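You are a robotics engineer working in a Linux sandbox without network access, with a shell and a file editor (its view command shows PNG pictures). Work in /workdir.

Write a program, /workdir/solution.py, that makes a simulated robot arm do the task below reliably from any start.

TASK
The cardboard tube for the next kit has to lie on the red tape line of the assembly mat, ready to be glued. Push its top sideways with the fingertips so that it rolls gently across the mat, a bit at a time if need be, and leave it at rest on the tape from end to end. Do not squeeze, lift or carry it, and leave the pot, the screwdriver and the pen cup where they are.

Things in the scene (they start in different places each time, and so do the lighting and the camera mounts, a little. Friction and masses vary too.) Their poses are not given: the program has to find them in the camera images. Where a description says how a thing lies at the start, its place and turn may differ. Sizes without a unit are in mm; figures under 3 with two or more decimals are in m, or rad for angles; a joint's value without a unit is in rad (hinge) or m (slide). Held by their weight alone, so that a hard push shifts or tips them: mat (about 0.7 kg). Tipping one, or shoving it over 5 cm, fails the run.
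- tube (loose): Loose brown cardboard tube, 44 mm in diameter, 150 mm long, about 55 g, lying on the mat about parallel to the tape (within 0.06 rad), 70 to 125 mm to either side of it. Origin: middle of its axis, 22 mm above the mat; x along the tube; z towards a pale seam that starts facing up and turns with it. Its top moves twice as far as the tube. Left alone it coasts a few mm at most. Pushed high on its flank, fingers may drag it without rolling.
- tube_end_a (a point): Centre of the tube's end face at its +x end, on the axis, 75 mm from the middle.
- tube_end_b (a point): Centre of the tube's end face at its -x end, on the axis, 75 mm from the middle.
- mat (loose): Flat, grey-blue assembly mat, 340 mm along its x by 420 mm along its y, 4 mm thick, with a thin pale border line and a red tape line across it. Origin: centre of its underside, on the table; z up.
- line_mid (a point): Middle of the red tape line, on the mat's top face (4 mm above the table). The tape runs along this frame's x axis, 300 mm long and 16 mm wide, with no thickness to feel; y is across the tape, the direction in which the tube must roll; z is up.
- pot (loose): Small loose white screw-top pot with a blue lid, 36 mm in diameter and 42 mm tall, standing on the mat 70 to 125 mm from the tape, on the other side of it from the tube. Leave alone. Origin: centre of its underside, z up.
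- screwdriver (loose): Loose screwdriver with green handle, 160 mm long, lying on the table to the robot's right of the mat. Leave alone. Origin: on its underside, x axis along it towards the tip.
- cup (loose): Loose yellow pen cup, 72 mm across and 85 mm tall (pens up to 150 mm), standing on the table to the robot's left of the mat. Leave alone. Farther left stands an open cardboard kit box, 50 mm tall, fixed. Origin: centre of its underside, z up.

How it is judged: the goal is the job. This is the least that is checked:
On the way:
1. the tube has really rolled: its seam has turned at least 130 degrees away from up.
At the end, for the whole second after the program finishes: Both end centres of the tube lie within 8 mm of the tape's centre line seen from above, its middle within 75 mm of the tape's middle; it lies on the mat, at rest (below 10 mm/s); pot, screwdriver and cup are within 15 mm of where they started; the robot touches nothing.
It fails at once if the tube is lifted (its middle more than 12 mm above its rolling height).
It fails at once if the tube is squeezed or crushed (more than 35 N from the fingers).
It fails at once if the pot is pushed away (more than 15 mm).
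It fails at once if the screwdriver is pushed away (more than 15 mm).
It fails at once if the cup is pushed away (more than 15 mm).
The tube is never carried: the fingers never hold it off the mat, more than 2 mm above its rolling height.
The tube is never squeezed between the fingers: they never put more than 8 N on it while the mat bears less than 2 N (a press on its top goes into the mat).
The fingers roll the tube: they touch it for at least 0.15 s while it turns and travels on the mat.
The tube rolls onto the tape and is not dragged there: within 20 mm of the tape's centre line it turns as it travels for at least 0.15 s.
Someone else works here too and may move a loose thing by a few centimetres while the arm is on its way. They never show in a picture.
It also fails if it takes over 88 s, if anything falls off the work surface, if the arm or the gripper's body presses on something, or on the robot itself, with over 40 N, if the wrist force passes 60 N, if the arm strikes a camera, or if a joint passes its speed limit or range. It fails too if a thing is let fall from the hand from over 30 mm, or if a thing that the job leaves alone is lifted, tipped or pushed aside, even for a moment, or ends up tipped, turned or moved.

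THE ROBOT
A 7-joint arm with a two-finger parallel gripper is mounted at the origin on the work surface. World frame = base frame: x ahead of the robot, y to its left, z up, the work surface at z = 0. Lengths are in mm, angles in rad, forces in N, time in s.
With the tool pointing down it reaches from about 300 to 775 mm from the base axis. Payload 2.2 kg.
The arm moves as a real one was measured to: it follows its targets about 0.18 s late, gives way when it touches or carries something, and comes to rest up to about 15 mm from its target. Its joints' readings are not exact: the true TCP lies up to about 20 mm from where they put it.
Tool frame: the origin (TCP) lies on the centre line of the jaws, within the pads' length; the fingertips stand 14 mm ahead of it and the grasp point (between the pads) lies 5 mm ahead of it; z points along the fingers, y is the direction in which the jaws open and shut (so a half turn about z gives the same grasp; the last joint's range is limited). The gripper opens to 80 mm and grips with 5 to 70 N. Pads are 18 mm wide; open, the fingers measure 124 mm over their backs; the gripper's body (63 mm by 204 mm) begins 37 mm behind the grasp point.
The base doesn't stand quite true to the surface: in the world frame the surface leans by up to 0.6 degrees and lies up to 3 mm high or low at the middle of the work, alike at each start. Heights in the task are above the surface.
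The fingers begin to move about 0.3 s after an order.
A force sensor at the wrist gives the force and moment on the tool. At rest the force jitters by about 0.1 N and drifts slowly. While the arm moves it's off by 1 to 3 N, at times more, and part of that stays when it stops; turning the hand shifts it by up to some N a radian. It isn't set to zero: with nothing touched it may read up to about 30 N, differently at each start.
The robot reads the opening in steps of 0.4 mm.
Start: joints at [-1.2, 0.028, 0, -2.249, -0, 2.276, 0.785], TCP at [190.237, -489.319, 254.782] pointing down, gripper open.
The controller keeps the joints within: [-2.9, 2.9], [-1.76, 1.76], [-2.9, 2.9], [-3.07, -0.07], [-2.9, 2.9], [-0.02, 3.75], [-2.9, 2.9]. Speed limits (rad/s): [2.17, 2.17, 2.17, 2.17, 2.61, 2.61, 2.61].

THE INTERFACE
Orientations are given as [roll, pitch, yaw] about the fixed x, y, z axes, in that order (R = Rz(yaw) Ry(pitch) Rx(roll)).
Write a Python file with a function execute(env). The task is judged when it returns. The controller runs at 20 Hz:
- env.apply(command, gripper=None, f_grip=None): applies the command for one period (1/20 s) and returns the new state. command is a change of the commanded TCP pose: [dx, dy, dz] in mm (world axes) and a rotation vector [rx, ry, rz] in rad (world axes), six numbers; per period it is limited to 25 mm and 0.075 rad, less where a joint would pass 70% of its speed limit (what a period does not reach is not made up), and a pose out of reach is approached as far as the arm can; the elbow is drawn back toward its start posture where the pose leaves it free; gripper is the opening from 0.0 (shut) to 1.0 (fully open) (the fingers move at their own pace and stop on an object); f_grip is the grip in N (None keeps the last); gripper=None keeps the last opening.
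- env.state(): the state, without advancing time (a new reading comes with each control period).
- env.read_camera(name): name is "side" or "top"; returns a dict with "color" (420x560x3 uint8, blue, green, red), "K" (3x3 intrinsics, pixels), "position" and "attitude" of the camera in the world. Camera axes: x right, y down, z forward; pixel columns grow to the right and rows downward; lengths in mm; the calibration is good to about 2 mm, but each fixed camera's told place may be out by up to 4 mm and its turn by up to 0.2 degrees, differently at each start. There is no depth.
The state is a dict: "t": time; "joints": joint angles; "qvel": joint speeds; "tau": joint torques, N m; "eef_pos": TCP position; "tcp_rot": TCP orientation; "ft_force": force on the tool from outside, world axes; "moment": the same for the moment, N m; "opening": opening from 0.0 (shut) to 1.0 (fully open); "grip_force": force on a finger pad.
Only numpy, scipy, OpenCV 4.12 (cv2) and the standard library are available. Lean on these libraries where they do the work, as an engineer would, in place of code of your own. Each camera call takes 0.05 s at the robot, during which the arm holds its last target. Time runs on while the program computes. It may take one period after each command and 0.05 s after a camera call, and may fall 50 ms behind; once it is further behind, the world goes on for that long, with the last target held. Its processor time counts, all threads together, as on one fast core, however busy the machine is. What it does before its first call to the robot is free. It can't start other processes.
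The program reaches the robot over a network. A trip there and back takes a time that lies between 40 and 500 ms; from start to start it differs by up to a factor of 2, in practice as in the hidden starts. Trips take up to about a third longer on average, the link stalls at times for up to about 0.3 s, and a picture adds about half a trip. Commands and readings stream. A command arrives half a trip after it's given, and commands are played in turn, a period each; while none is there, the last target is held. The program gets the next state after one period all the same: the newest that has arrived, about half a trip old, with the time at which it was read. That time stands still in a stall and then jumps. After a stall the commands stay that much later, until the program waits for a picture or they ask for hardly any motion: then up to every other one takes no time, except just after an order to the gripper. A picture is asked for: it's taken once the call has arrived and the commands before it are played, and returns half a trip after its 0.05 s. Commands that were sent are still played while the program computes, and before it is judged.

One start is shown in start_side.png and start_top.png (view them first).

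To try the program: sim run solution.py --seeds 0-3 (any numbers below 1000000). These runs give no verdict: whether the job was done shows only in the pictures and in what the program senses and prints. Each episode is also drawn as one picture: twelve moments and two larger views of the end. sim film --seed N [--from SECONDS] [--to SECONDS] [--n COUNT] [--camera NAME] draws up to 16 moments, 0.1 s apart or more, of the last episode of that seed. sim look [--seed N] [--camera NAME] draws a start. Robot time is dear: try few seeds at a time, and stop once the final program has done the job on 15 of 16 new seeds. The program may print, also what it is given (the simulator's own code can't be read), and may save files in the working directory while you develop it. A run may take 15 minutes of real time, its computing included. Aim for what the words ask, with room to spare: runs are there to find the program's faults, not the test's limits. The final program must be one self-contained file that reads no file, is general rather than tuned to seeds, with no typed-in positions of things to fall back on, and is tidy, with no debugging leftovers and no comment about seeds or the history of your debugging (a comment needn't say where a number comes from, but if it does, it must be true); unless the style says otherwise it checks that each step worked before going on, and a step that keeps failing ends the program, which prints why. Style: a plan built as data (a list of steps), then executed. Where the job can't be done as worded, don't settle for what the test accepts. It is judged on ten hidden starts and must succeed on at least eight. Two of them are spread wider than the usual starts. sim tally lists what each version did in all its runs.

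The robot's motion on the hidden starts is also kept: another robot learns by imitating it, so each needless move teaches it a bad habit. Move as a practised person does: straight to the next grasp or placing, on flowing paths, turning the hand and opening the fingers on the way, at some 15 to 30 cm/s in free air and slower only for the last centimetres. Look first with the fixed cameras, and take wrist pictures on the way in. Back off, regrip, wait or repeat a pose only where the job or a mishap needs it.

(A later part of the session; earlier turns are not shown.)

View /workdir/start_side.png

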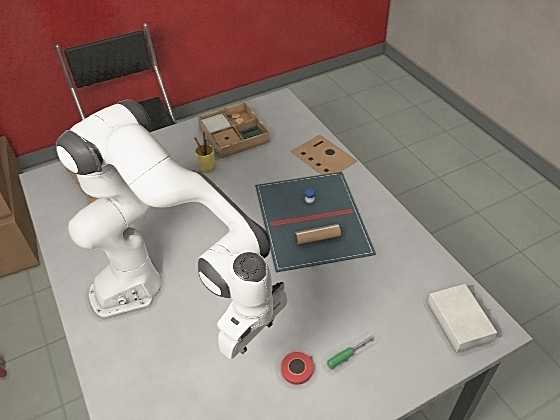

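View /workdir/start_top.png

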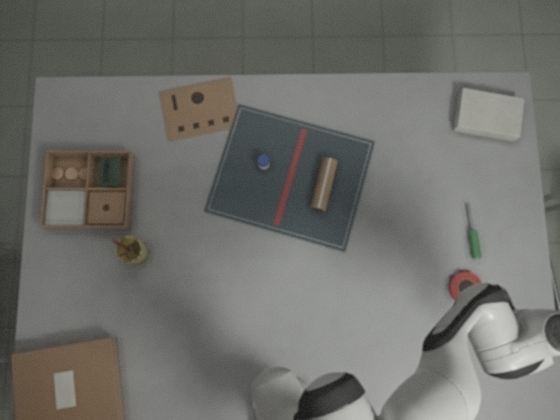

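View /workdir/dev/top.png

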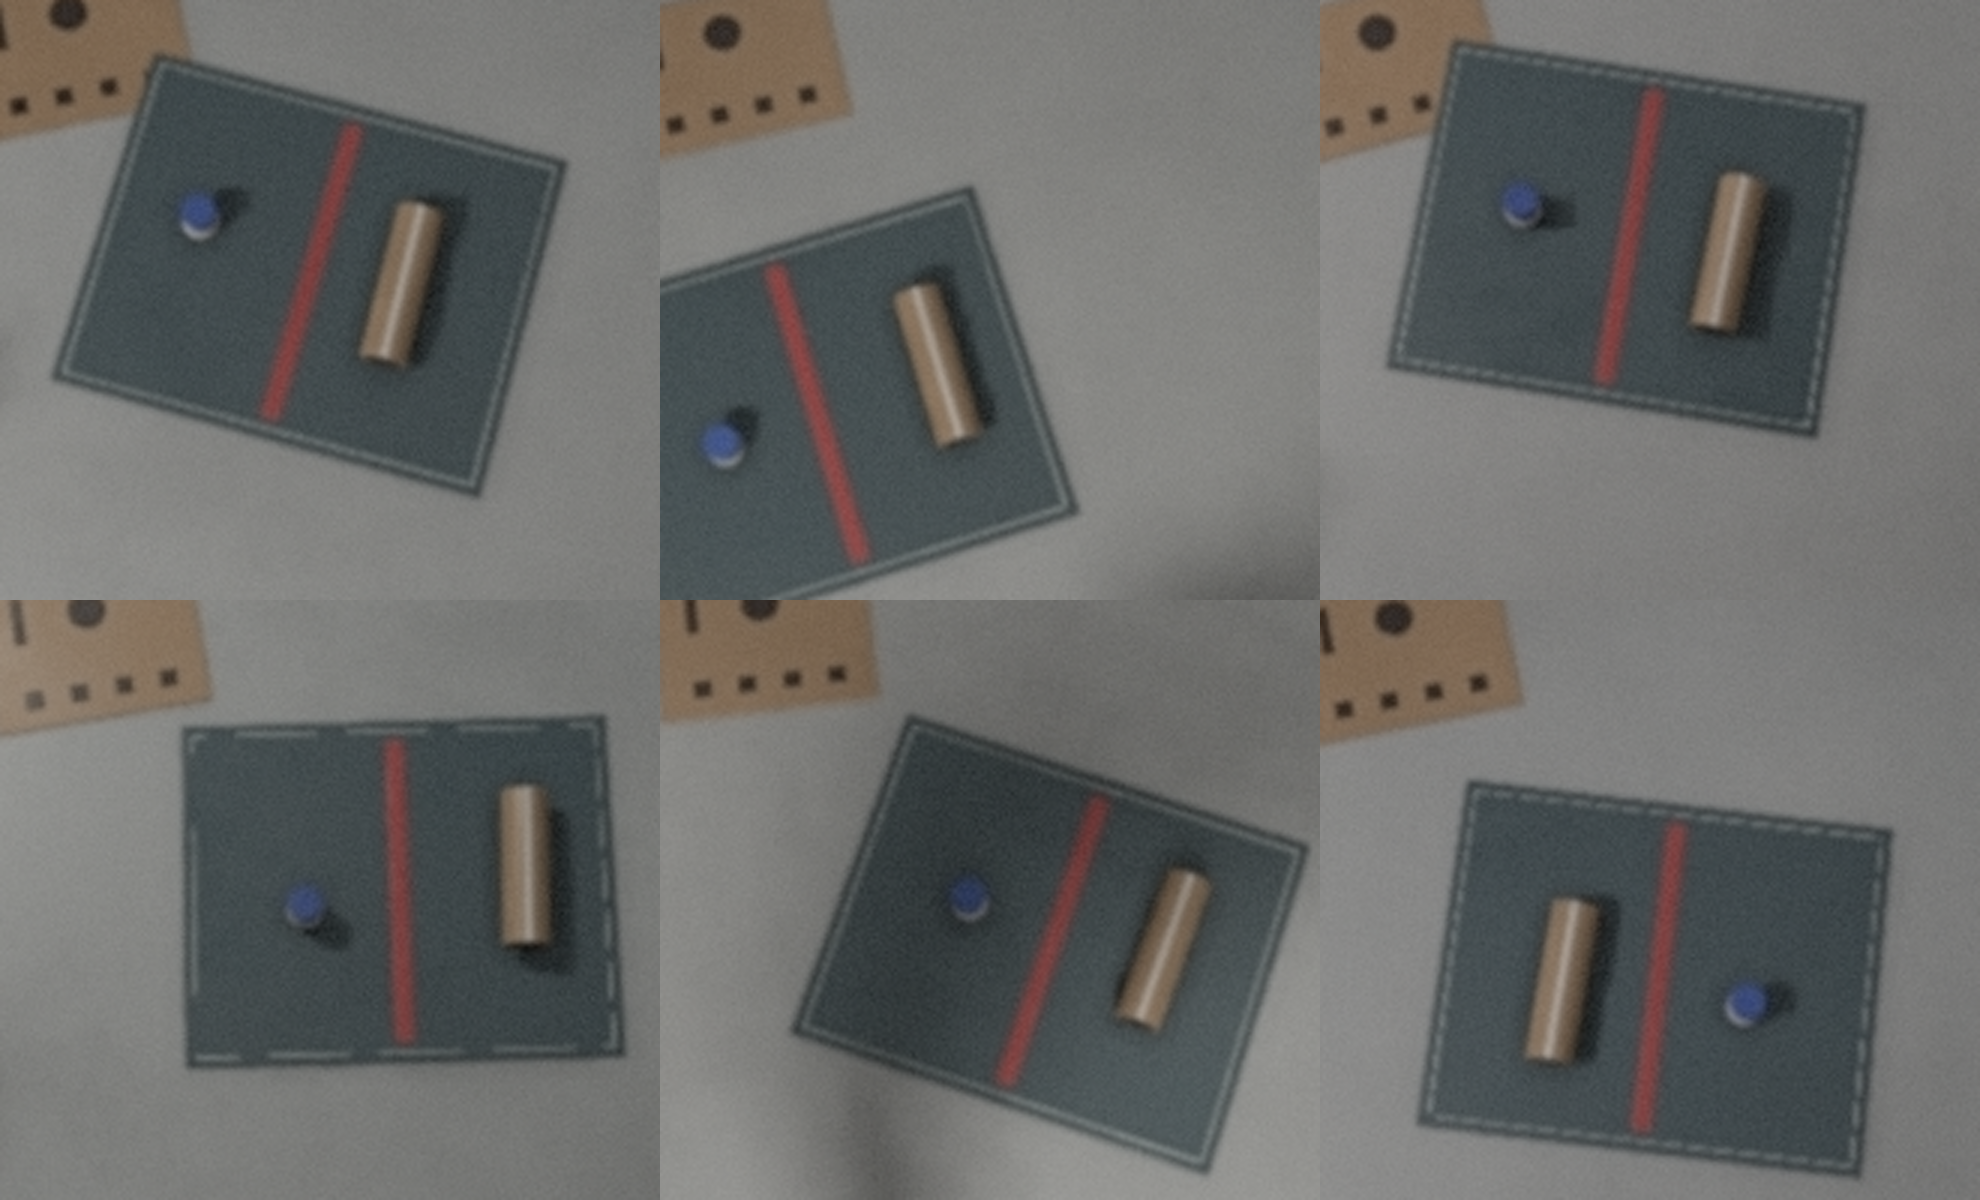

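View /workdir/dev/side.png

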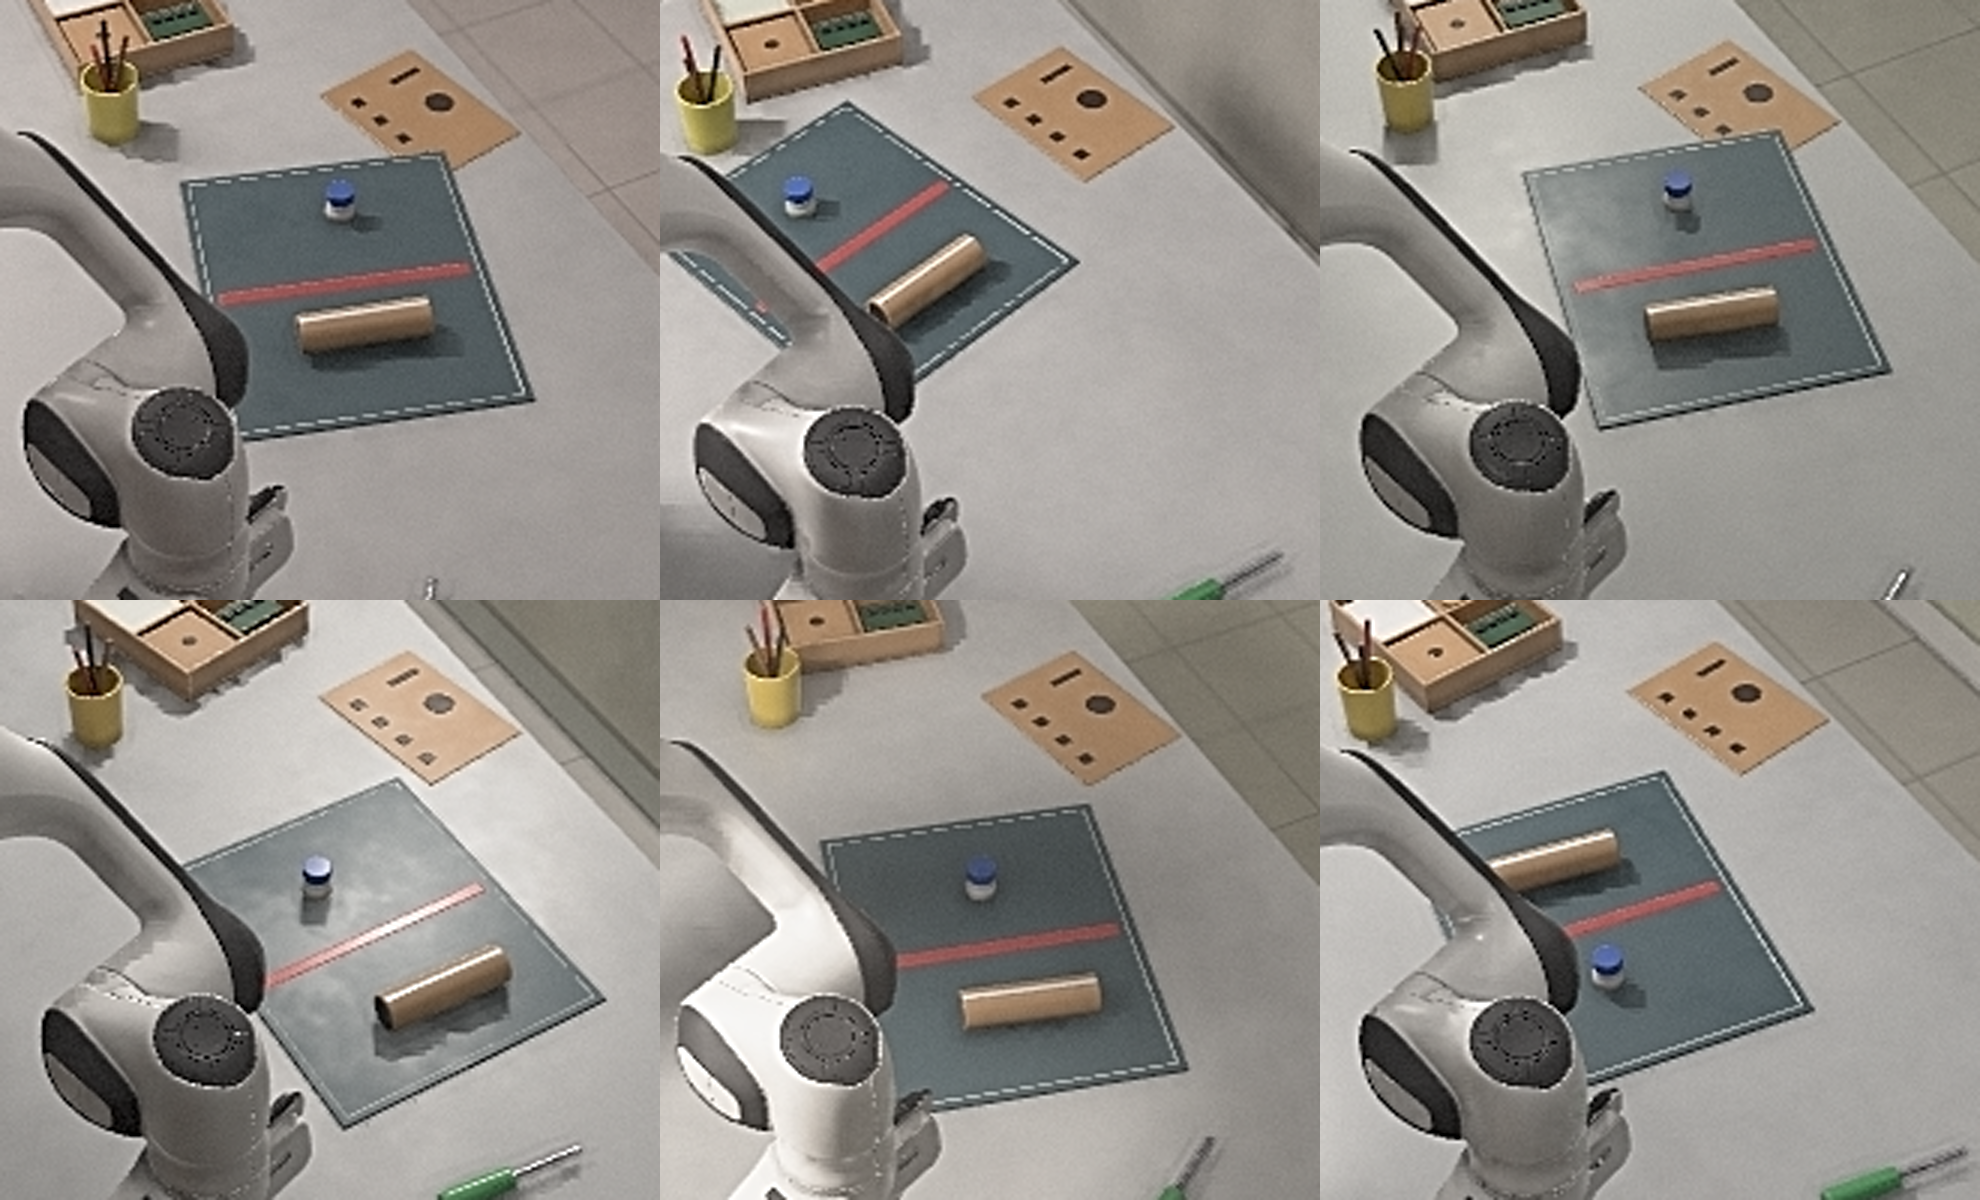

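```bash
cd /workdir/dev; cat > c.py <<'E'
import pickle,cv2,numpy as np
from scipy.spatial.transform import Rotation as Rot
def proj(c,P):
    q=(np.asarray(P,float)-c['position'])@Rot.from_euler('xyz',c['attitude']).as_matrix()@c['K'].T
    return q[...,:2]/q[...,2:]
def rect(c,pose,z,xs,ys):
    X,Y=np.meshgrid(xs,ys,indexing='ij'); co,si=np.cos(pose[2]),np.sin(pose[2])
    uv=proj(c,np.stack([pose[0]+co*X-si*Y,pose[1]+si*X+co*Y,0*X+z],-1)).astype(np.float32)
    return cv2.remap(c['color'].astype(np.float32),uv[...,0],uv[...,1],cv2.INTER_LINEAR)
def rough(c):
    xs=np.arange(200,900,2.);ys=np.arange(-450,450,2.);out=[]
    for z,L,W,f in((4,300,16,lambda b,g,r:(r>1.35*g)&(g<1.2*b)),(26,150,44,lambda b,g,r:(r>1.15*b)&(g>1.04*b)&(r>g))):
        im=cv2.GaussianBlur(rect(c,(0,0,0),z,xs,ys),(0,0),1)
        m=f(*cv2.split(im)).astype(np.uint8)
        best=None
        for k in cv2.findContours(m,0,1)[0]:
            (u,v),(w,h),a=cv2.minAreaRect(k)
            e=abs(2*max(w,h)-L)+2*abs(2*min(w,h)-W)
            if best is None or e<best[0]:
                M=cv2.moments(k); best=(e,np.array([200+2*v,-450+2*u,.5*np.arctan2(2*M['mu11'],M['mu02']-M['mu20'])]))
        out.append(best[1])
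    return out
E
cat c.py > e1.py; cat >> e1.py <<'E'
def execute(env):
    log=[];pics=[]
    s=env.state(); cmd=s['eef_pos'].copy(); Rc=Rot.from_euler('xyz',s['tcp_rot'])
    def snap(tag):
        pics.append(dict(tag=tag,side=env.read_camera('side'),top=env.read_camera('top'),s=env.state()))
    def step(p,R=None,tag=''):
        nonlocal cmd,Rc,s
        R=Rc if R is None else R
        s=env.apply(np.r_[p-cmd,(R*Rc.inv()).as_rotvec()]); cmd=p.copy();Rc=R
        log.append(dict(s,cmd=cmd,tag=tag))
    def move(p,T,dyaw=0,tag=''):
        a=cmd.copy();R0=Rc;n=int(T*20)
        for i in range(1,n+1):
            u=i/n;u=u*u*(3-2*u); step(a+(p-a)*u,Rot.from_rotvec([0,0,dyaw*u])*R0,tag)
    snap('start'); tape,tube=rough(pics[0]['top']); print(tape,tube)
    n=np.array([-np.sin(tube[2]),np.cos(tube[2]),0]); n*=np.sign(n[:2]@(tape-tube)[:2])
    yaw=tube[2]+(np.pi/2 if tube[2]<0 else -np.pi/2)
    move(np.r_[tube[:2],48+14+35],3.5,yaw+1.2,'go'); move(cmd,1,tag='wait'); snap('hover')
    f0=s['ft_force'].copy()
    for i in range(140):
        step(cmd+[0,0,-.6],tag='down')
        if s['ft_force'][2]-f0[2]>6:break
    move(cmd,1,tag='wait');snap('press')
    for k in range(3):
        for i in range(14):
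            step(cmd+n*1.0,tag='roll')
        move(cmd,.6,tag='wait');snap('roll')
    move(cmd+[0,0,40],1,tag='up');move(cmd,.6,tag='wait');snap('up')
    pickle.dump((log,pics,tape,tube,n),open('/workdir/dev/e1_%d.pkl'%tube[0],'wb'))
E
cd ..; sim run dev/e1.py --seeds 0-1; ls dev pics
```

```text
seed 0: ran (17.51 s)
  peaks (forces smoothed over 0.04 s; joint_speed as a share of its limit): {'wrist_N': 7.99, 'joint_speed': 0.2}
  printed:
    [ 6.12072327e+02  1.92403564e+01 -2.91228344e-01] [ 5.91998199e+02 -6.65620117e+01 -2.70802933e-01]
seed 1: ran (17.95 s)
  peaks (forces smoothed over 0.04 s; joint_speed as a share of its limit): {'wrist_N': 6.17, 'joint_speed': 0.31}
  printed:
    [4.78697205e+02 1.72513306e+02 2.69970010e-01] [5.15879700e+02 5.47012939e+01 2.54637683e-01]
seed 0 drawn, picture: /workdir/pics/film_8_0.png
seed 1 drawn, picture: /workdir/pics/film_8_1.png
2 run
dev:
c.py
e1.py
e1_515.pkl
e1_591.pkl
grab.py
side.png
start0.pkl
start1.pkl
start2.pkl
start3.pkl
start4.pkl
start5.pkl
top.png
v.py

pics:
film_8_0.png
film_8_1.png
```

```bash
cd /workdir/dev; cat > v1.py <<'E'
from c import *
np.set_printoptions(precision=1,suppress=True,linewidth=200)
rows=[]
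for f in('e1_591.pkl','e1_515.pkl'):
    log,pics,tape,tube,n=pickle.load(open(f,'rb'))
    A=np.array([np.cross(n,[0,0,1]),n,[0,0,1]]);o=np.r_[tube[:2],0]
    f0=log[89]['ft_force'];m0=log[89]['moment']
    for l in log[60::3]: print('%.2f'%l['t'],l['tag'],A@(l['cmd']-o),A@(l['eef_pos']-o),A@(l['ft_force']-f0),A@(l['moment']-m0)*1000, (A@Rot.from_euler('xyz',l['tcp_rot']).as_matrix()[:,2])[:2]*57.3)
    for nm in('side','top'):
        T=[]
        for p in [pics[i] for i in(1,2,4,6)]:
            c=p[nm];u,v=proj(c,np.r_[tube[:2],50]).astype(int)
            T.append(cv2.resize(c['color'][v-60:v+60,u-60:u+60],None,fx=4,fy=4,interpolation=cv2.INTER_CUBIC))
        rows.append(np.hstack(T))
cv2.imwrite('a.png',np.vstack(rows))
E
python3 v1.py
```

View /workdir/dev/a.png

View /workdir/pics/film_8_0.png

```text
3.25 go [-12.4 -23.4 104.2] [-41.6 -55.1 120.1] [-0.   0.4  0.4] [ 4.6 15.9 -2.6] [0.3 0.1]
3.40 go [ -5.7 -10.7 100.3] [-30.3 -34.3 113.4] [-0.8 -0.3  0.5] [ 2.  24.7  4.6] [0.5 0.4]
3.57 go [-1.5 -2.8 97.8] [-20.3 -15.4 107.2] [ 0.4 -0.8 -0.3] [-7.8 16.5  7.6] [0.6 0.7]
3.71 go [ 0.  0. 97.] [-13.9  -4.4 103.4] [ 0.4 -0.3 -0.1] [-1.1 -4.1 -2.1] [0.6 0.9]
3.87 wait [ 0.  0. 97.] [ -9.    2.1 100.4] [ 0.4  0.6 -0.5] [-4.5 -6.  -0.3] [0.6 0.8]
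4.01 wait [ 0.  0. 97.] [-6.7  3.  99. ] [-0.1  0.7 -0.2] [-8.7  3.  -4.4] [0.6 0.5]
4.17 wait [ 0.  0. 97.] [-5.6  1.5 98.6] [ 0.1 -0.1 -0.1] [-13.6   2.5   0.8] [0.7 0.1]
4.32 wait [ 0.  0. 97.] [-5.1  0.5 98.1] [ 0.3  0.2 -0.4] [-15.5  -2.5  -7.3] [ 0.7 -0.3]
4.46 wait [ 0.  0. 97.] [-5.   0.3 97.6] [ 0.3  0.2 -0.5] [ -7.7   8.3 -12.3] [ 0.7 -0.4]
4.61 wait [ 0.  0. 97.] [-4.8  0.5 97.2] [ 0.   0.1 -0.1] [-7.7 11.6 -5.1] [ 0.6 -0.4]
5.05 down [ 0.   0.  96.4] [-4.4  0.8 96.3] [-0.  -0.  -0.2] [-2.8  9.5 -8.6] [ 0.5 -0.4]
5.19 down [ 0.   0.  94.6] [-4.4  0.7 96.3] [-0.1 -0.4 -0. ] [-7.6 12.4  1.2] [ 0.5 -0.5]
5.34 down [ 0.   0.  92.8] [-4.5  0.2 95.9] [ 0.1  0.1 -0.1] [-5.7  7.  -6.5] [ 0.5 -0.5]
5.51 down [ 0.  0. 91.] [-4.8  0.  95.3] [ 0.1 -0.2 -0. ] [-6.7 -4.6 -5. ] [ 0.4 -0.5]
5.64 down [ 0.   0.  89.2] [-5.1  0.1 94.6] [-0.1 -0.  -0.1] [ 5.5 -3.8 -4.6] [ 0.3 -0.6]
5.80 down [ 0.   0.  87.4] [-5.7  0.  93.1] [ 0.3  0.2 -0.1] [ 10.1 -20.1  -9.9] [ 0.1 -0.6]
5.95 down [ 0.   0.  85.6] [-6.5 -0.1 91.4] [ 0.8  0.1 -0. ] [  4.5 -23.9  -7.8] [-0.1 -0.7]
6.11 down [ 0.   0.  83.8] [-6.8 -0.2 89.6] [ 0.1  0.5 -0.1] [ 12.7 -17.2  -6.5] [-0.1 -0.7]
6.25 down [ 0.  0. 82.] [-7.  -0.3 87.9] [ 0.1 -0.1 -0.1] [ 10.8 -26.9  -1.4] [-0.2 -0.7]
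6.40 down [ 0.   0.  80.2] [-7.1 -0.3 86.1] [ 0.3  0.1 -0.2] [  8.4 -25.6  -7.9] [-0.2 -0.7]
6.56 down [ 0.   0.  78.4] [-7.3 -0.3 84.2] [-0.3 -0.5 -0.1] [  4.4 -12.9  -6.8] [-0.2 -0.7]
6.71 down [ 0.   0.  76.6] [-7.3 -0.2 82.5] [0.5 0.5 0.1] [ 13.9 -24.7  -4.1] [-0.2 -0.7]
6.85 down [ 0.   0.  74.8] [-7.3 -0.2 80.8] [0.3 0.3 0. ] [ 18.3 -14.8  -3.5] [-0.2 -0.6]
7.00 down [ 0.  0. 73.] [-7.3 -0.2 79. ] [-0.1  0.2 -0. ] [  0.6 -11.2  -4. ] [-0.2 -0.6]
7.16 down [ 0.   0.  71.2] [-7.3 -0.2 77.2] [0.1 0.6 0.7] [  6.7 -17.1  -2.2] [-0.2 -0.6]
7.30 down [ 0.   0.  69.4] [-7.3 -0.2 75.5] [ 0.4 -0.  -0.3] [ -9.2 -28.2   2.1] [-0.2 -0.6]
7.44 down [ 0.   0.  67.6] [-7.3 -0.2 73.8] [ 0.1  0.1 -0.3] [ -3.9 -33.3  -0.4] [-0.2 -0.6]
7.61 down [ 0.   0.  65.8] [-7.1 -0.  72.5] [-0.1  0.4  1.4] [14.5 18.8 -8.8] [-0.1 -0.6]
7.74 down [ 0.  0. 64.] [-6.9  0.2 72.4] [-0.3  0.6  1.8] [16.9 27.8 -8.3] [-0.1 -0.6]
7.90 down [ 0.   0.  62.2] [-6.6  0.5 72.2] [-0.5  0.7  3. ] [21.6 44.6 -7.3] [-0.  -0.6]
8.05 down [ 0.   0.  60.4] [-6.3  0.7 72.1] [-0.8  0.7  3.7] [21.3 62.1 -9.4] [ 0.1 -0.6]
8.21 down [ 0.   0.  58.6] [-6.   0.9 72. ] [-1.4  0.4  5.1] [  4.1 100.9 -13.6] [ 0.2 -0.5]
8.36 down [ 0.   0.  56.8] [-5.8  1.  71.8] [-1.5 -0.1  6.1] [ -6.9 132.7  -8.7] [ 0.3 -0.5]
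8.51 wait [ 0.   0.  56.8] [-5.5  1.2 71.7] [-1.8  0.5  6.8] [ -8.1 147.5  -6.2] [ 0.4 -0.5]
8.65 wait [ 0.   0.  56.8] [-5.5  1.3 71.7] [-2.  0.  7.] [ -7.9 199.9 -17.1] [ 0.4 -0.5]
8.80 wait [ 0.   0.  56.8] [-5.5  1.4 71.7] [-2.1  0.3  7.2] [ -5.8 211.5 -11.2] [ 0.4 -0.5]
8.96 wait [ 0.   0.  56.8] [-5.4  1.5 71.7] [-2.1  0.2  7.4] [ -4.7 212.3 -18.9] [ 0.4 -0.5]
9.10 wait [ 0.   0.  56.8] [-5.4  1.5 71.6] [-2.4  0.2  7.5] [-12.5 213.4  -9.8] [ 0.4 -0.5]
9.25 wait [ 0.   0.  56.8] [-5.4  1.5 71.7] [-2.2  0.2  7.5] [ -7.4 201.3  -5.5] [ 0.4 -0.5]
9.74 roll [ 0.   1.  56.8] [-5.3  1.6 71.7] [-2.3  0.   7.5] [ -5.4 209.5  -7.7] [ 0.4 -0.5]
9.89 roll [ 0.   4.  56.8] [-5.3  1.7 71.7] [-2.2 -0.3  7.1] [-32.3 176.4  -3.8] [ 0.4 -0.5]
10.04 roll [ 0.   7.  56.8] [-5.2  3.5 71.8] [-1.8  0.4  5.8] [ -7.7 123.2  -8.6] [ 0.4 -0.4]
10.18 roll [ 0.  10.  56.8] [-5.1  6.5 71.6] [-1.3  0.7  6. ] [16.3 43.7  6.2] [ 0.5 -0.4]
10.33 roll [ 0.  13.  56.8] [-5.2 10.  71.3] [-0.8  0.4  5.7] [58.5 42.3  1.5] [ 0.5 -0.3]
10.49 wait [ 0.  14.  56.8] [-5.1 13.4 70.8] [-0.8  0.6  5.5] [96.5 35.6 12.8] [ 0.5 -0.3]
10.64 wait [ 0.  14.  56.8] [-5.1 15.9 70.4] [-0.6  0.4  5.7] [136.4  44.3  20. ] [ 0.5 -0.3]
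10.78 wait [ 0.  14.  56.8] [-5.  16.6 70.3] [-1.2  0.8  5.9] [146.1  64.1  12.4] [ 0.5 -0.3]
10.93 wait [ 0.  14.  56.8] [-5.  16.6 70.3] [-1.1  1.   5.9] [174.9  80.   29.3] [ 0.5 -0.3]
11.34 roll [ 0.  16.  56.8] [-5.  16.7 70.3] [-1.3  1.   5.7] [174.1  79.8  29.9] [ 0.5 -0.3]
11.48 roll [ 0.  19.  56.8] [-5.  17.  70.3] [-1.1  0.7  5. ] [110.1  56.9  16.5] [ 0.5 -0.3]
11.62 roll [ 0.  22.  56.8] [-5.1 18.9 69.9] [-1.   0.5  5.4] [125.5  22.8  21.5] [ 0.5 -0.2]
11.79 roll [ 0.  25.  56.8] [-5.1 22.4 69.2] [-0.5  0.7  4.4] [157.3 -15.7  25. ] [ 0.5 -0.2]
11.94 roll [ 0.  28.  56.8] [-5.1 25.7 68.4] [0.3 1.2 3.9] [190.3 -20.6  32.2] [ 0.4 -0.1]
12.09 wait [ 0.  28.  56.8] [-5.1 28.6 67.7] [-0.   1.3  3.6] [201.9 -27.8  35.9] [ 0.4 -0.1]
12.23 wait [ 0.  28.  56.8] [-5.1 30.3 67.1] [-0.   1.3  3.1] [191.2 -85.1  34.4] [ 0.4 -0.1]
12.38 wait [ 0.  28.  56.8] [-5.2 29.6 65.8] [-0.2  0.6  1.3] [ 78.7 -44.2   5. ] [ 0.3 -0.1]
12.54 wait [ 0.  28.  56.8] [-6.  27.7 62.6] [0.3 0.7 0.6] [ 46.9 -42.1  -7.7] [ 0.  -0.3]
12.92 roll [ 0.  31.  56.8] [-6.4 27.2 60.6] [0.3 0.3 0.2] [ 31.7 -24.5  -2.5] [-0.1 -0.3]
13.07 roll [ 0.  34.  56.8] [-6.4 28.2 60.6] [0.8 0.3 0.1] [ -2.9 -28.6  -7.3] [-0.1 -0.3]
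13.22 roll [ 0.  37.  56.8] [-6.5 30.6 60.3] [ 0.2 -0.3 -0.1] [-18.8 -21.5  -7. ] [-0.1 -0.3]
13.38 roll [ 0.  40.  56.8] [-6.5 34.1 60.2] [ 0.2 -0.  -0.3] [ -3.3 -20.3  -7.1] [-0.1 -0.2]
13.53 wait [ 0.  42.  56.8] [-6.4 36.9 60.1] [-0.3  0.4 -0.1] [  4.6 -12.5  -3.5] [-0.  -0.2]
13.68 wait [ 0.  42.  56.8] [-6.3 39.7 60.1] [ 0.5  0.  -0.1] [ -7.4 -21.9  -1.2] [ 0.  -0.1]
13.83 wait [ 0.  42.  56.8] [-6.3 40.6 60. ] [ 0.3 -0.  -0.2] [  2.4 -30.7  -5.7] [ 0.  -0.2]
13.97 wait [ 0.  42.  56.8] [-6.1 40.4 59.9] [-0.2 -0.   0.4] [ -7.  -11.1  -5.4] [ 0.  -0.2]
14.38 up [ 0.  42.  57.1] [-6.  40.1 60. ] [ 0.1  0.  -0.1] [ -8.2 -12.7  -1.6] [ 0.  -0.2]
14.53 up [ 0. 42. 61.] [-6.  40.2 60. ] [0.2 0.1 0. ] [-11.  -11.6  -6.8] [ 0.  -0.2]
14.68 up [ 0.  42.  68.1] [-5.3 40.3 60.5] [-0.   0.2 -0.4] [ -8.  -10.5  -7.8] [ 0.1 -0.2]
14.83 up [ 0.  42.  76.8] [-3.2 40.8 62.1] [-0.1 -0.1 -0.5] [-12.3 -14.5  -6.6] [ 0.4 -0.1]
14.98 up [ 0.  42.  85.5] [-1.1 41.3 66.4] [-0.4  0.1 -0.9] [-8.5 -5.6 -4.4] [ 0.6 -0.1]
15.12 up [ 0.  42.  92.6] [-0.1 41.5 74. ] [-0.5  0.2 -0.2] [-11.5   9.8  -5.5] [ 0.6 -0.1]
15.28 up [ 0.  42.  96.5] [ 1.  41.7 83.4] [ 0.4  0.1 -0.3] [-15.9  -9.5  -2.4] [ 0.7 -0.1]
15.43 wait [ 0.  42.  96.8] [ 1.6 41.9 90.4] [0.7 0.2 0.3] [-13.8  -7.6  -7.4] [ 0.7 -0.1]
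15.57 wait [ 0.  42.  96.8] [ 1.8 41.9 93. ] [ 0.3 -0.4  0.1] [-12.9  -4.9   2.4] [ 0.7 -0.1]
15.72 wait [ 0.  42.  96.8] [ 1.7 41.9 93. ] [ 0.6  0.1 -0.4] [-11.8 -12.6  -8.7] [ 0.7 -0.1]
15.88 wait [ 0.  42.  96.8] [ 1.6 41.9 93. ] [ 0.5  0.1 -0.4] [-10.3  -4.7   0.1] [ 0.7 -0.1]
3.27 go [-20.5 -20.2 104.2] [-56.4 -41.  119. ] [ 1.1  0.3 -0.8] [ -6.3 -10.1  -5.1] [-0.1  0.2]
3.43 go [ -9.4  -9.2 100.3] [-38.4 -23.9 112.3] [ 0.8 -0.3  0.6] [-8.6 -8.9 -0.7] [0.  0.4]
3.58 go [-2.4 -2.4 97.8] [-24.6 -11.1 106.8] [-0.1  0.  -1.3] [-1.6 -8.3 -3.2] [0.1 0.6]
3.73 go [ 0.  0. 97.] [-14.5  -2.  102.5] [ 0.8  0.4 -0.6] [ -9.1 -19.8   1.2] [0.2 0.7]
3.88 wait [ 0.  0. 97.] [-8.7  2.4 99.8] [ 0.   0.4 -0.5] [ -2.  -16.1  -6.8] [0.2 0.7]
4.03 wait [ 0.  0. 97.] [-6.4  2.6 98.4] [-0.   0.5 -0.3] [-21.8   5.8  -8.2] [0.2 0.5]
4.18 wait [ 0.  0. 97.] [-6.1  1.2 98.1] [ 0.1 -0.1 -0.1] [-34.8  11.3   1.2] [0.1 0.2]
4.33 wait [ 0.  0. 97.] [-6.1  0.6 97.8] [-0.2  0.1  0.1] [-21.8  12.1  -6.3] [ 0.1 -0. ]
4.49 wait [ 0.  0. 97.] [-6.   0.2 97.5] [-0.1  0.1 -0.1] [-15.2  13.2   4.2] [ 0.  -0.3]
4.63 wait [ 0.  0. 97.] [-5.9  0.2 97.2] [ 0.2 -0.1 -0.1] [-10.7  15.4  -5.3] [-0.  -0.4]
5.05 down [ 0.   0.  96.4] [-5.6  0.8 96.7] [-0.1 -0.1  0.2] [-8.4 12.5  4.5] [-0.1 -0.5]
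5.20 down [ 0.   0.  94.6] [-5.6  0.7 96.6] [0.1 0.  0.3] [-14.    4.9   4. ] [-0.1 -0.5]
5.34 down [ 0.   0.  92.8] [-5.8  0.4 96.3] [-0.  -0.   0.2] [-18.5   7.4  -0.8] [-0.2 -0.5]
5.50 down [ 0.  0. 91.] [-6.1  0.6 95.7] [-0.1 -0.3  0.4] [-7.6  2.3 -1.6] [-0.3 -0.6]
5.64 down [ 0.   0.  89.2] [-6.7  0.9 94.3] [ 0.1 -0.   0. ] [-6.7 -0.1 -3.5] [-0.4 -0.6]
5.78 down [ 0.   0.  87.4] [-7.   1.1 92.8] [ 0.1 -0.2  0. ] [-6.   2.6  4.3] [-0.5 -0.6]
5.94 down [ 0.   0.  85.6] [-7.3  1.3 90.9] [-0.2  0.2 -0. ] [ -2.4  -6.  -10.4] [-0.5 -0.6]
6.09 down [ 0.   0.  83.8] [-7.4  1.4 89.1] [0.3 0.1 0.2] [ 0.4 -9.3 -0.4] [-0.6 -0.6]
6.24 down [ 0.  0. 82.] [-7.5  1.5 87.3] [-0.2  0.4  0.3] [ -2.1 -11.9   2.2] [-0.6 -0.6]
6.39 down [ 0.   0.  80.2] [-7.5  1.7 85.6] [-0.4  0.3  0.1] [ 1.8  0.  -9.8] [-0.6 -0.6]
6.53 down [ 0.   0.  78.4] [-7.5  1.7 83.9] [ 0.3 -0.1  0. ] [-3.3 -7.4 11.1] [-0.6 -0.6]
6.70 down [ 0.   0.  76.6] [-7.5  1.7 82. ] [-0.5 -0.4  0.4] [-8.9 -7.1  7.4] [-0.6 -0.6]
6.85 down [ 0.   0.  74.8] [-7.5  1.8 80.2] [ 0.2  0.4 -0.2] [-8.  -6.9  2.8] [-0.6 -0.5]
7.00 down [ 0.  0. 73.] [-7.5  1.7 78.5] [ 0.4 -0.1  0.3] [-8.1 -6.5 15.4] [-0.6 -0.5]
7.14 down [ 0.   0.  71.2] [-7.5  1.8 76.8] [-0.   0.1  0.3] [-10.8  -1.5   0.9] [-0.6 -0.5]
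7.29 down [ 0.   0.  69.4] [-7.5  1.8 75. ] [-0.2 -0.6  0. ] [-6.7 -8.1 -5.3] [-0.6 -0.5]
7.44 down [ 0.   0.  67.6] [-7.5  1.8 73.3] [-0.3  0.1  0.3] [-1.2 -9.  -0.5] [-0.6 -0.5]
7.59 down [ 0.   0.  65.8] [-7.5  1.9 71.5] [-0.1 -0.   0. ] [-10.3 -10.1   0.5] [-0.6 -0.5]
7.75 down [ 0.  0. 64.] [-7.5  1.9 69.6] [ 0.1 -0.6  0.7] [-12.5  -4.2  10. ] [-0.6 -0.5]
7.89 down [ 0.   0.  62.2] [-7.1  2.  68.6] [-0.2 -0.   1.7] [15.8 30.2  9.9] [-0.5 -0.5]
8.04 down [ 0.   0.  60.4] [-6.8  2.1 68.5] [-0.5 -0.   2.4] [31.9 48.5 13.8] [-0.4 -0.5]
8.19 down [ 0.   0.  58.6] [-6.4  2.4 68.2] [-0.4  0.6  3.3] [68.  48.9 16.3] [-0.3 -0.5]
8.34 down [ 0.   0.  56.8] [-6.1  2.7 67.8] [-0.7  0.2  4.2] [94.3 43.3 21.2] [-0.2 -0.5]
8.49 down [ 0.  0. 55.] [-5.6  3.  67.4] [-0.8  0.8  4.8] [147.4  33.5  23. ] [-0.1 -0.5]
8.64 down [ 0.   0.  53.2] [-5.1  3.4 66.9] [-1.2  1.1  5.6] [182.7   6.1  25.9] [ 0.  -0.5]
8.80 down [ 0.   0.  51.4] [-4.5  3.9 66.3] [-0.8  1.3  6. ] [237.7 -43.7  37.2] [ 0.2 -0.5]
8.94 wait [ 0.   0.  50.8] [-3.9  4.4 65.3] [-0.5  1.3  5. ] [ 243.5 -132.1   48.3] [ 0.3 -0.5]
9.08 wait [ 0.   0.  50.8] [-5.2  4.  61.3] [ 0.4 -0.4  0.8] [ 58.6 -27.7  11.3] [-0.  -0.4]
9.24 wait [ 0.   0.  50.8] [-7.2  2.7 55.3] [0.4 0.2 0.4] [ 24.5 -12.5  15.7] [-0.5 -0.4]
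9.39 wait [ 0.   0.  50.8] [-7.4  2.1 53.2] [-0.2  0.3  0. ] [26.  -3.9 -0.3] [-0.6 -0.3]
9.54 wait [ 0.   0.  50.8] [-7.1  2.1 53.2] [0.1 0.1 0.1] [ -4.4 -16.5  -2.1] [-0.5 -0.3]
9.69 wait [ 0.   0.  50.8] [-6.9  2.1 53.3] [0.3 0.1 0.2] [-10.7  -4.5   0.4] [-0.5 -0.3]
9.85 wait [ 0.   0.  50.8] [-6.9  2.  53.3] [0.  0.1 0.3] [-8.2 -1.5  6.8] [-0.5 -0.3]
10.24 roll [-0.   3.  50.8] [-6.9  2.1 53.3] [ 0.1 -0.1  0.4] [-21.8  -0.5   4.2] [-0.5 -0.3]
10.39 roll [-0.   6.  50.8] [-6.7  3.2 53.3] [ 0.1 -0.3  0.2] [-27.1  -5.9   2.5] [-0.5 -0.3]
10.55 roll [-0.   9.  50.8] [-6.4  6.  53.3] [-0.  -0.4 -0.3] [-11.7  -4.8   4.3] [-0.5 -0.3]
10.69 roll [-0.  12.  50.8] [-5.9  9.  53.2] [-0.1 -0.6 -0.1] [-5.4 -8.7  9. ] [-0.5 -0.3]
10.84 wait [-0.  14.  50.8] [-5.6 11.8 53.3] [0.1 0.3 0.3] [-9.2 -9.5  1.9] [-0.5 -0.2]
10.99 wait [-0.  14.  50.8] [-5.3 14.3 53.3] [ 0.3 -0.2  0.1] [ -0.3 -11.9   4.4] [-0.5 -0.2]
11.13 wait [-0.  14.  50.8] [-5.1 15.3 53.2] [ 0.3  0.1 -0.2] [ -4.5 -13.4   3.1] [-0.5 -0.2]
11.29 wait [-0.  14.  50.8] [-5.2 15.  53.2] [ 0.2 -0.3 -0.2] [-12.6  -8.3   1.8] [-0.5 -0.2]
11.71 roll [-0.  15.  50.8] [-5.2 14.9 53.2] [ 0.3 -0.4 -0.3] [ -7.  -17.2   5.6] [-0.5 -0.3]
11.87 roll [-0.  18.  50.8] [-5.2 15.  53.2] [ 0.  -0.5 -0.1] [-20.5  -8.3   4.3] [-0.5 -0.3]
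12.02 roll [-0.  21.  50.8] [-5.  16.7 53.2] [ 0.8 -1.  -0.2] [-23.4 -10.7   4.5] [-0.5 -0.2]
12.15 roll [-0.  24.  50.8] [-4.7 19.4 53.2] [ 0.3 -0.2 -0.2] [-12.3 -12.8   9.7] [-0.5 -0.2]
12.31 roll [-0.  27.  50.8] [-4.3 22.7 53.2] [ 0.3 -0.2  0.2] [-27.5  -2.4   1.4] [-0.5 -0.2]
12.47 wait [-0.  28.  50.8] [-4.  25.6 53.2] [-0.   0.1  0.7] [-17.5  -3.8   2.2] [-0.5 -0.1]
12.61 wait [-0.  28.  50.8] [-3.8 27.7 53.2] [0.1 0.3 0.4] [-2.8 -8.6 -2. ] [-0.5 -0.1]
12.76 wait [-0.  28.  50.8] [-3.8 28.2 53.2] [-0.1  0.3  0.5] [-5.  -5.2 -8.6] [-0.5 -0.1]
12.91 wait [-0.  28.  50.8] [-3.8 27.8 53.2] [0.3 0.  0.2] [-16.4  -9.4   1.5] [-0.5 -0.1]
13.32 roll [-0.  30.  50.8] [-3.8 27.8 53.2] [0.2 0.1 0.3] [-10.5 -10.4   0.6] [-0.5 -0.2]
13.47 roll [-0.  33.  50.8] [-3.8 28.3 53.2] [ 0.1 -0.3  0.4] [-26.2  -6.5  -0.5] [-0.5 -0.2]
13.62 roll [-0.  36.  50.8] [-3.6 30.6 53.1] [-0.2 -0.3 -0.2] [-12.6  -8.4  -3.1] [-0.5 -0.1]
13.78 roll [-0.  39.  50.8] [-3.2 34.  53.2] [ 0.6 -0.3 -0.3] [-7.1 -6.5  9.1] [-0.5 -0.1]
13.93 roll [ 0.  42.  50.8] [-3.  37.1 53.1] [ 0.   0.1 -0.4] [-10.  -15.6   2.8] [-0.5 -0.1]
14.07 wait [ 0.  42.  50.8] [-2.8 39.9 53.2] [-0.  -0.2  0.2] [-2.3 -9.1 -3.2] [-0.5 -0.1]
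14.22 wait [ 0.  42.  50.8] [-2.7 41.7 53.1] [ 0.4 -0.   0.1] [  3.8 -11.6   6.4] [-0.5 -0.1]
14.38 wait [ 0.  42.  50.8] [-2.7 41.6 53.1] [ 0.1 -0.   0.1] [-7.6 -7.   8.1] [-0.5 -0.1]
14.52 wait [ 0.  42.  50.8] [-2.7 41.2 53.1] [ 0.   0.1 -0.1] [-12.2  -4.9  -0.4] [-0.5 -0.1]
14.92 up [ 0.  42.  53.2] [-2.7 41.2 53.1] [ 0.2  0.2 -0.1] [-15.5  -8.8   1.2] [-0.5 -0.1]
15.07 up [ 0.  42.  59.4] [-2.7 41.2 53.1] [ 0.2  0.1 -0. ] [-9.1  3.6  3.9] [-0.5 -0.1]
15.21 up [ 0.  42.  67.8] [-2.7 41.3 53.2] [-0.1 -0.1 -0.5] [-8.1  0.9  4.3] [-0.5 -0.1]
15.36 up [ 0.  42.  76.7] [-1.1 41.1 56.2] [ 0.4 -0.8 -0.3] [-17.9  -9.   10.9] [-0.2 -0.1]
15.51 up [ 0.  42.  84.6] [ 1.3 40.9 63.6] [ 0.5  0.2 -0.3] [-1.6  6.3  1.3] [ 0.2 -0.2]
15.66 up [ 0.  42.  89.7] [ 2.9 40.7 72.9] [-0.2  0.6 -0.4] [ 0.6  9.4 -1.7] [ 0.3 -0.2]
15.80 wait [ 0.  42.  90.8] [ 4.  40.7 80.3] [ 0.2 -0.1 -0.5] [-4.6  8.7 -4.3] [ 0.3 -0.3]
15.95 wait [ 0.  42.  90.8] [ 4.5 40.7 84.7] [ 0.  -0.3  0.3] [-2.2  9.5 -8.4] [ 0.3 -0.3]
16.10 wait [ 0.  42.  90.8] [ 4.5 40.7 85.5] [-0.4 -0.3  0. ] [-14.7  26.4  -7.1] [ 0.3 -0.3]
16.26 wait [ 0.  42.  90.8] [ 4.4 40.7 85.5] [-0.3 -0.2  0.2] [-5.1 21.1 -3.3] [ 0.3 -0.3]
```

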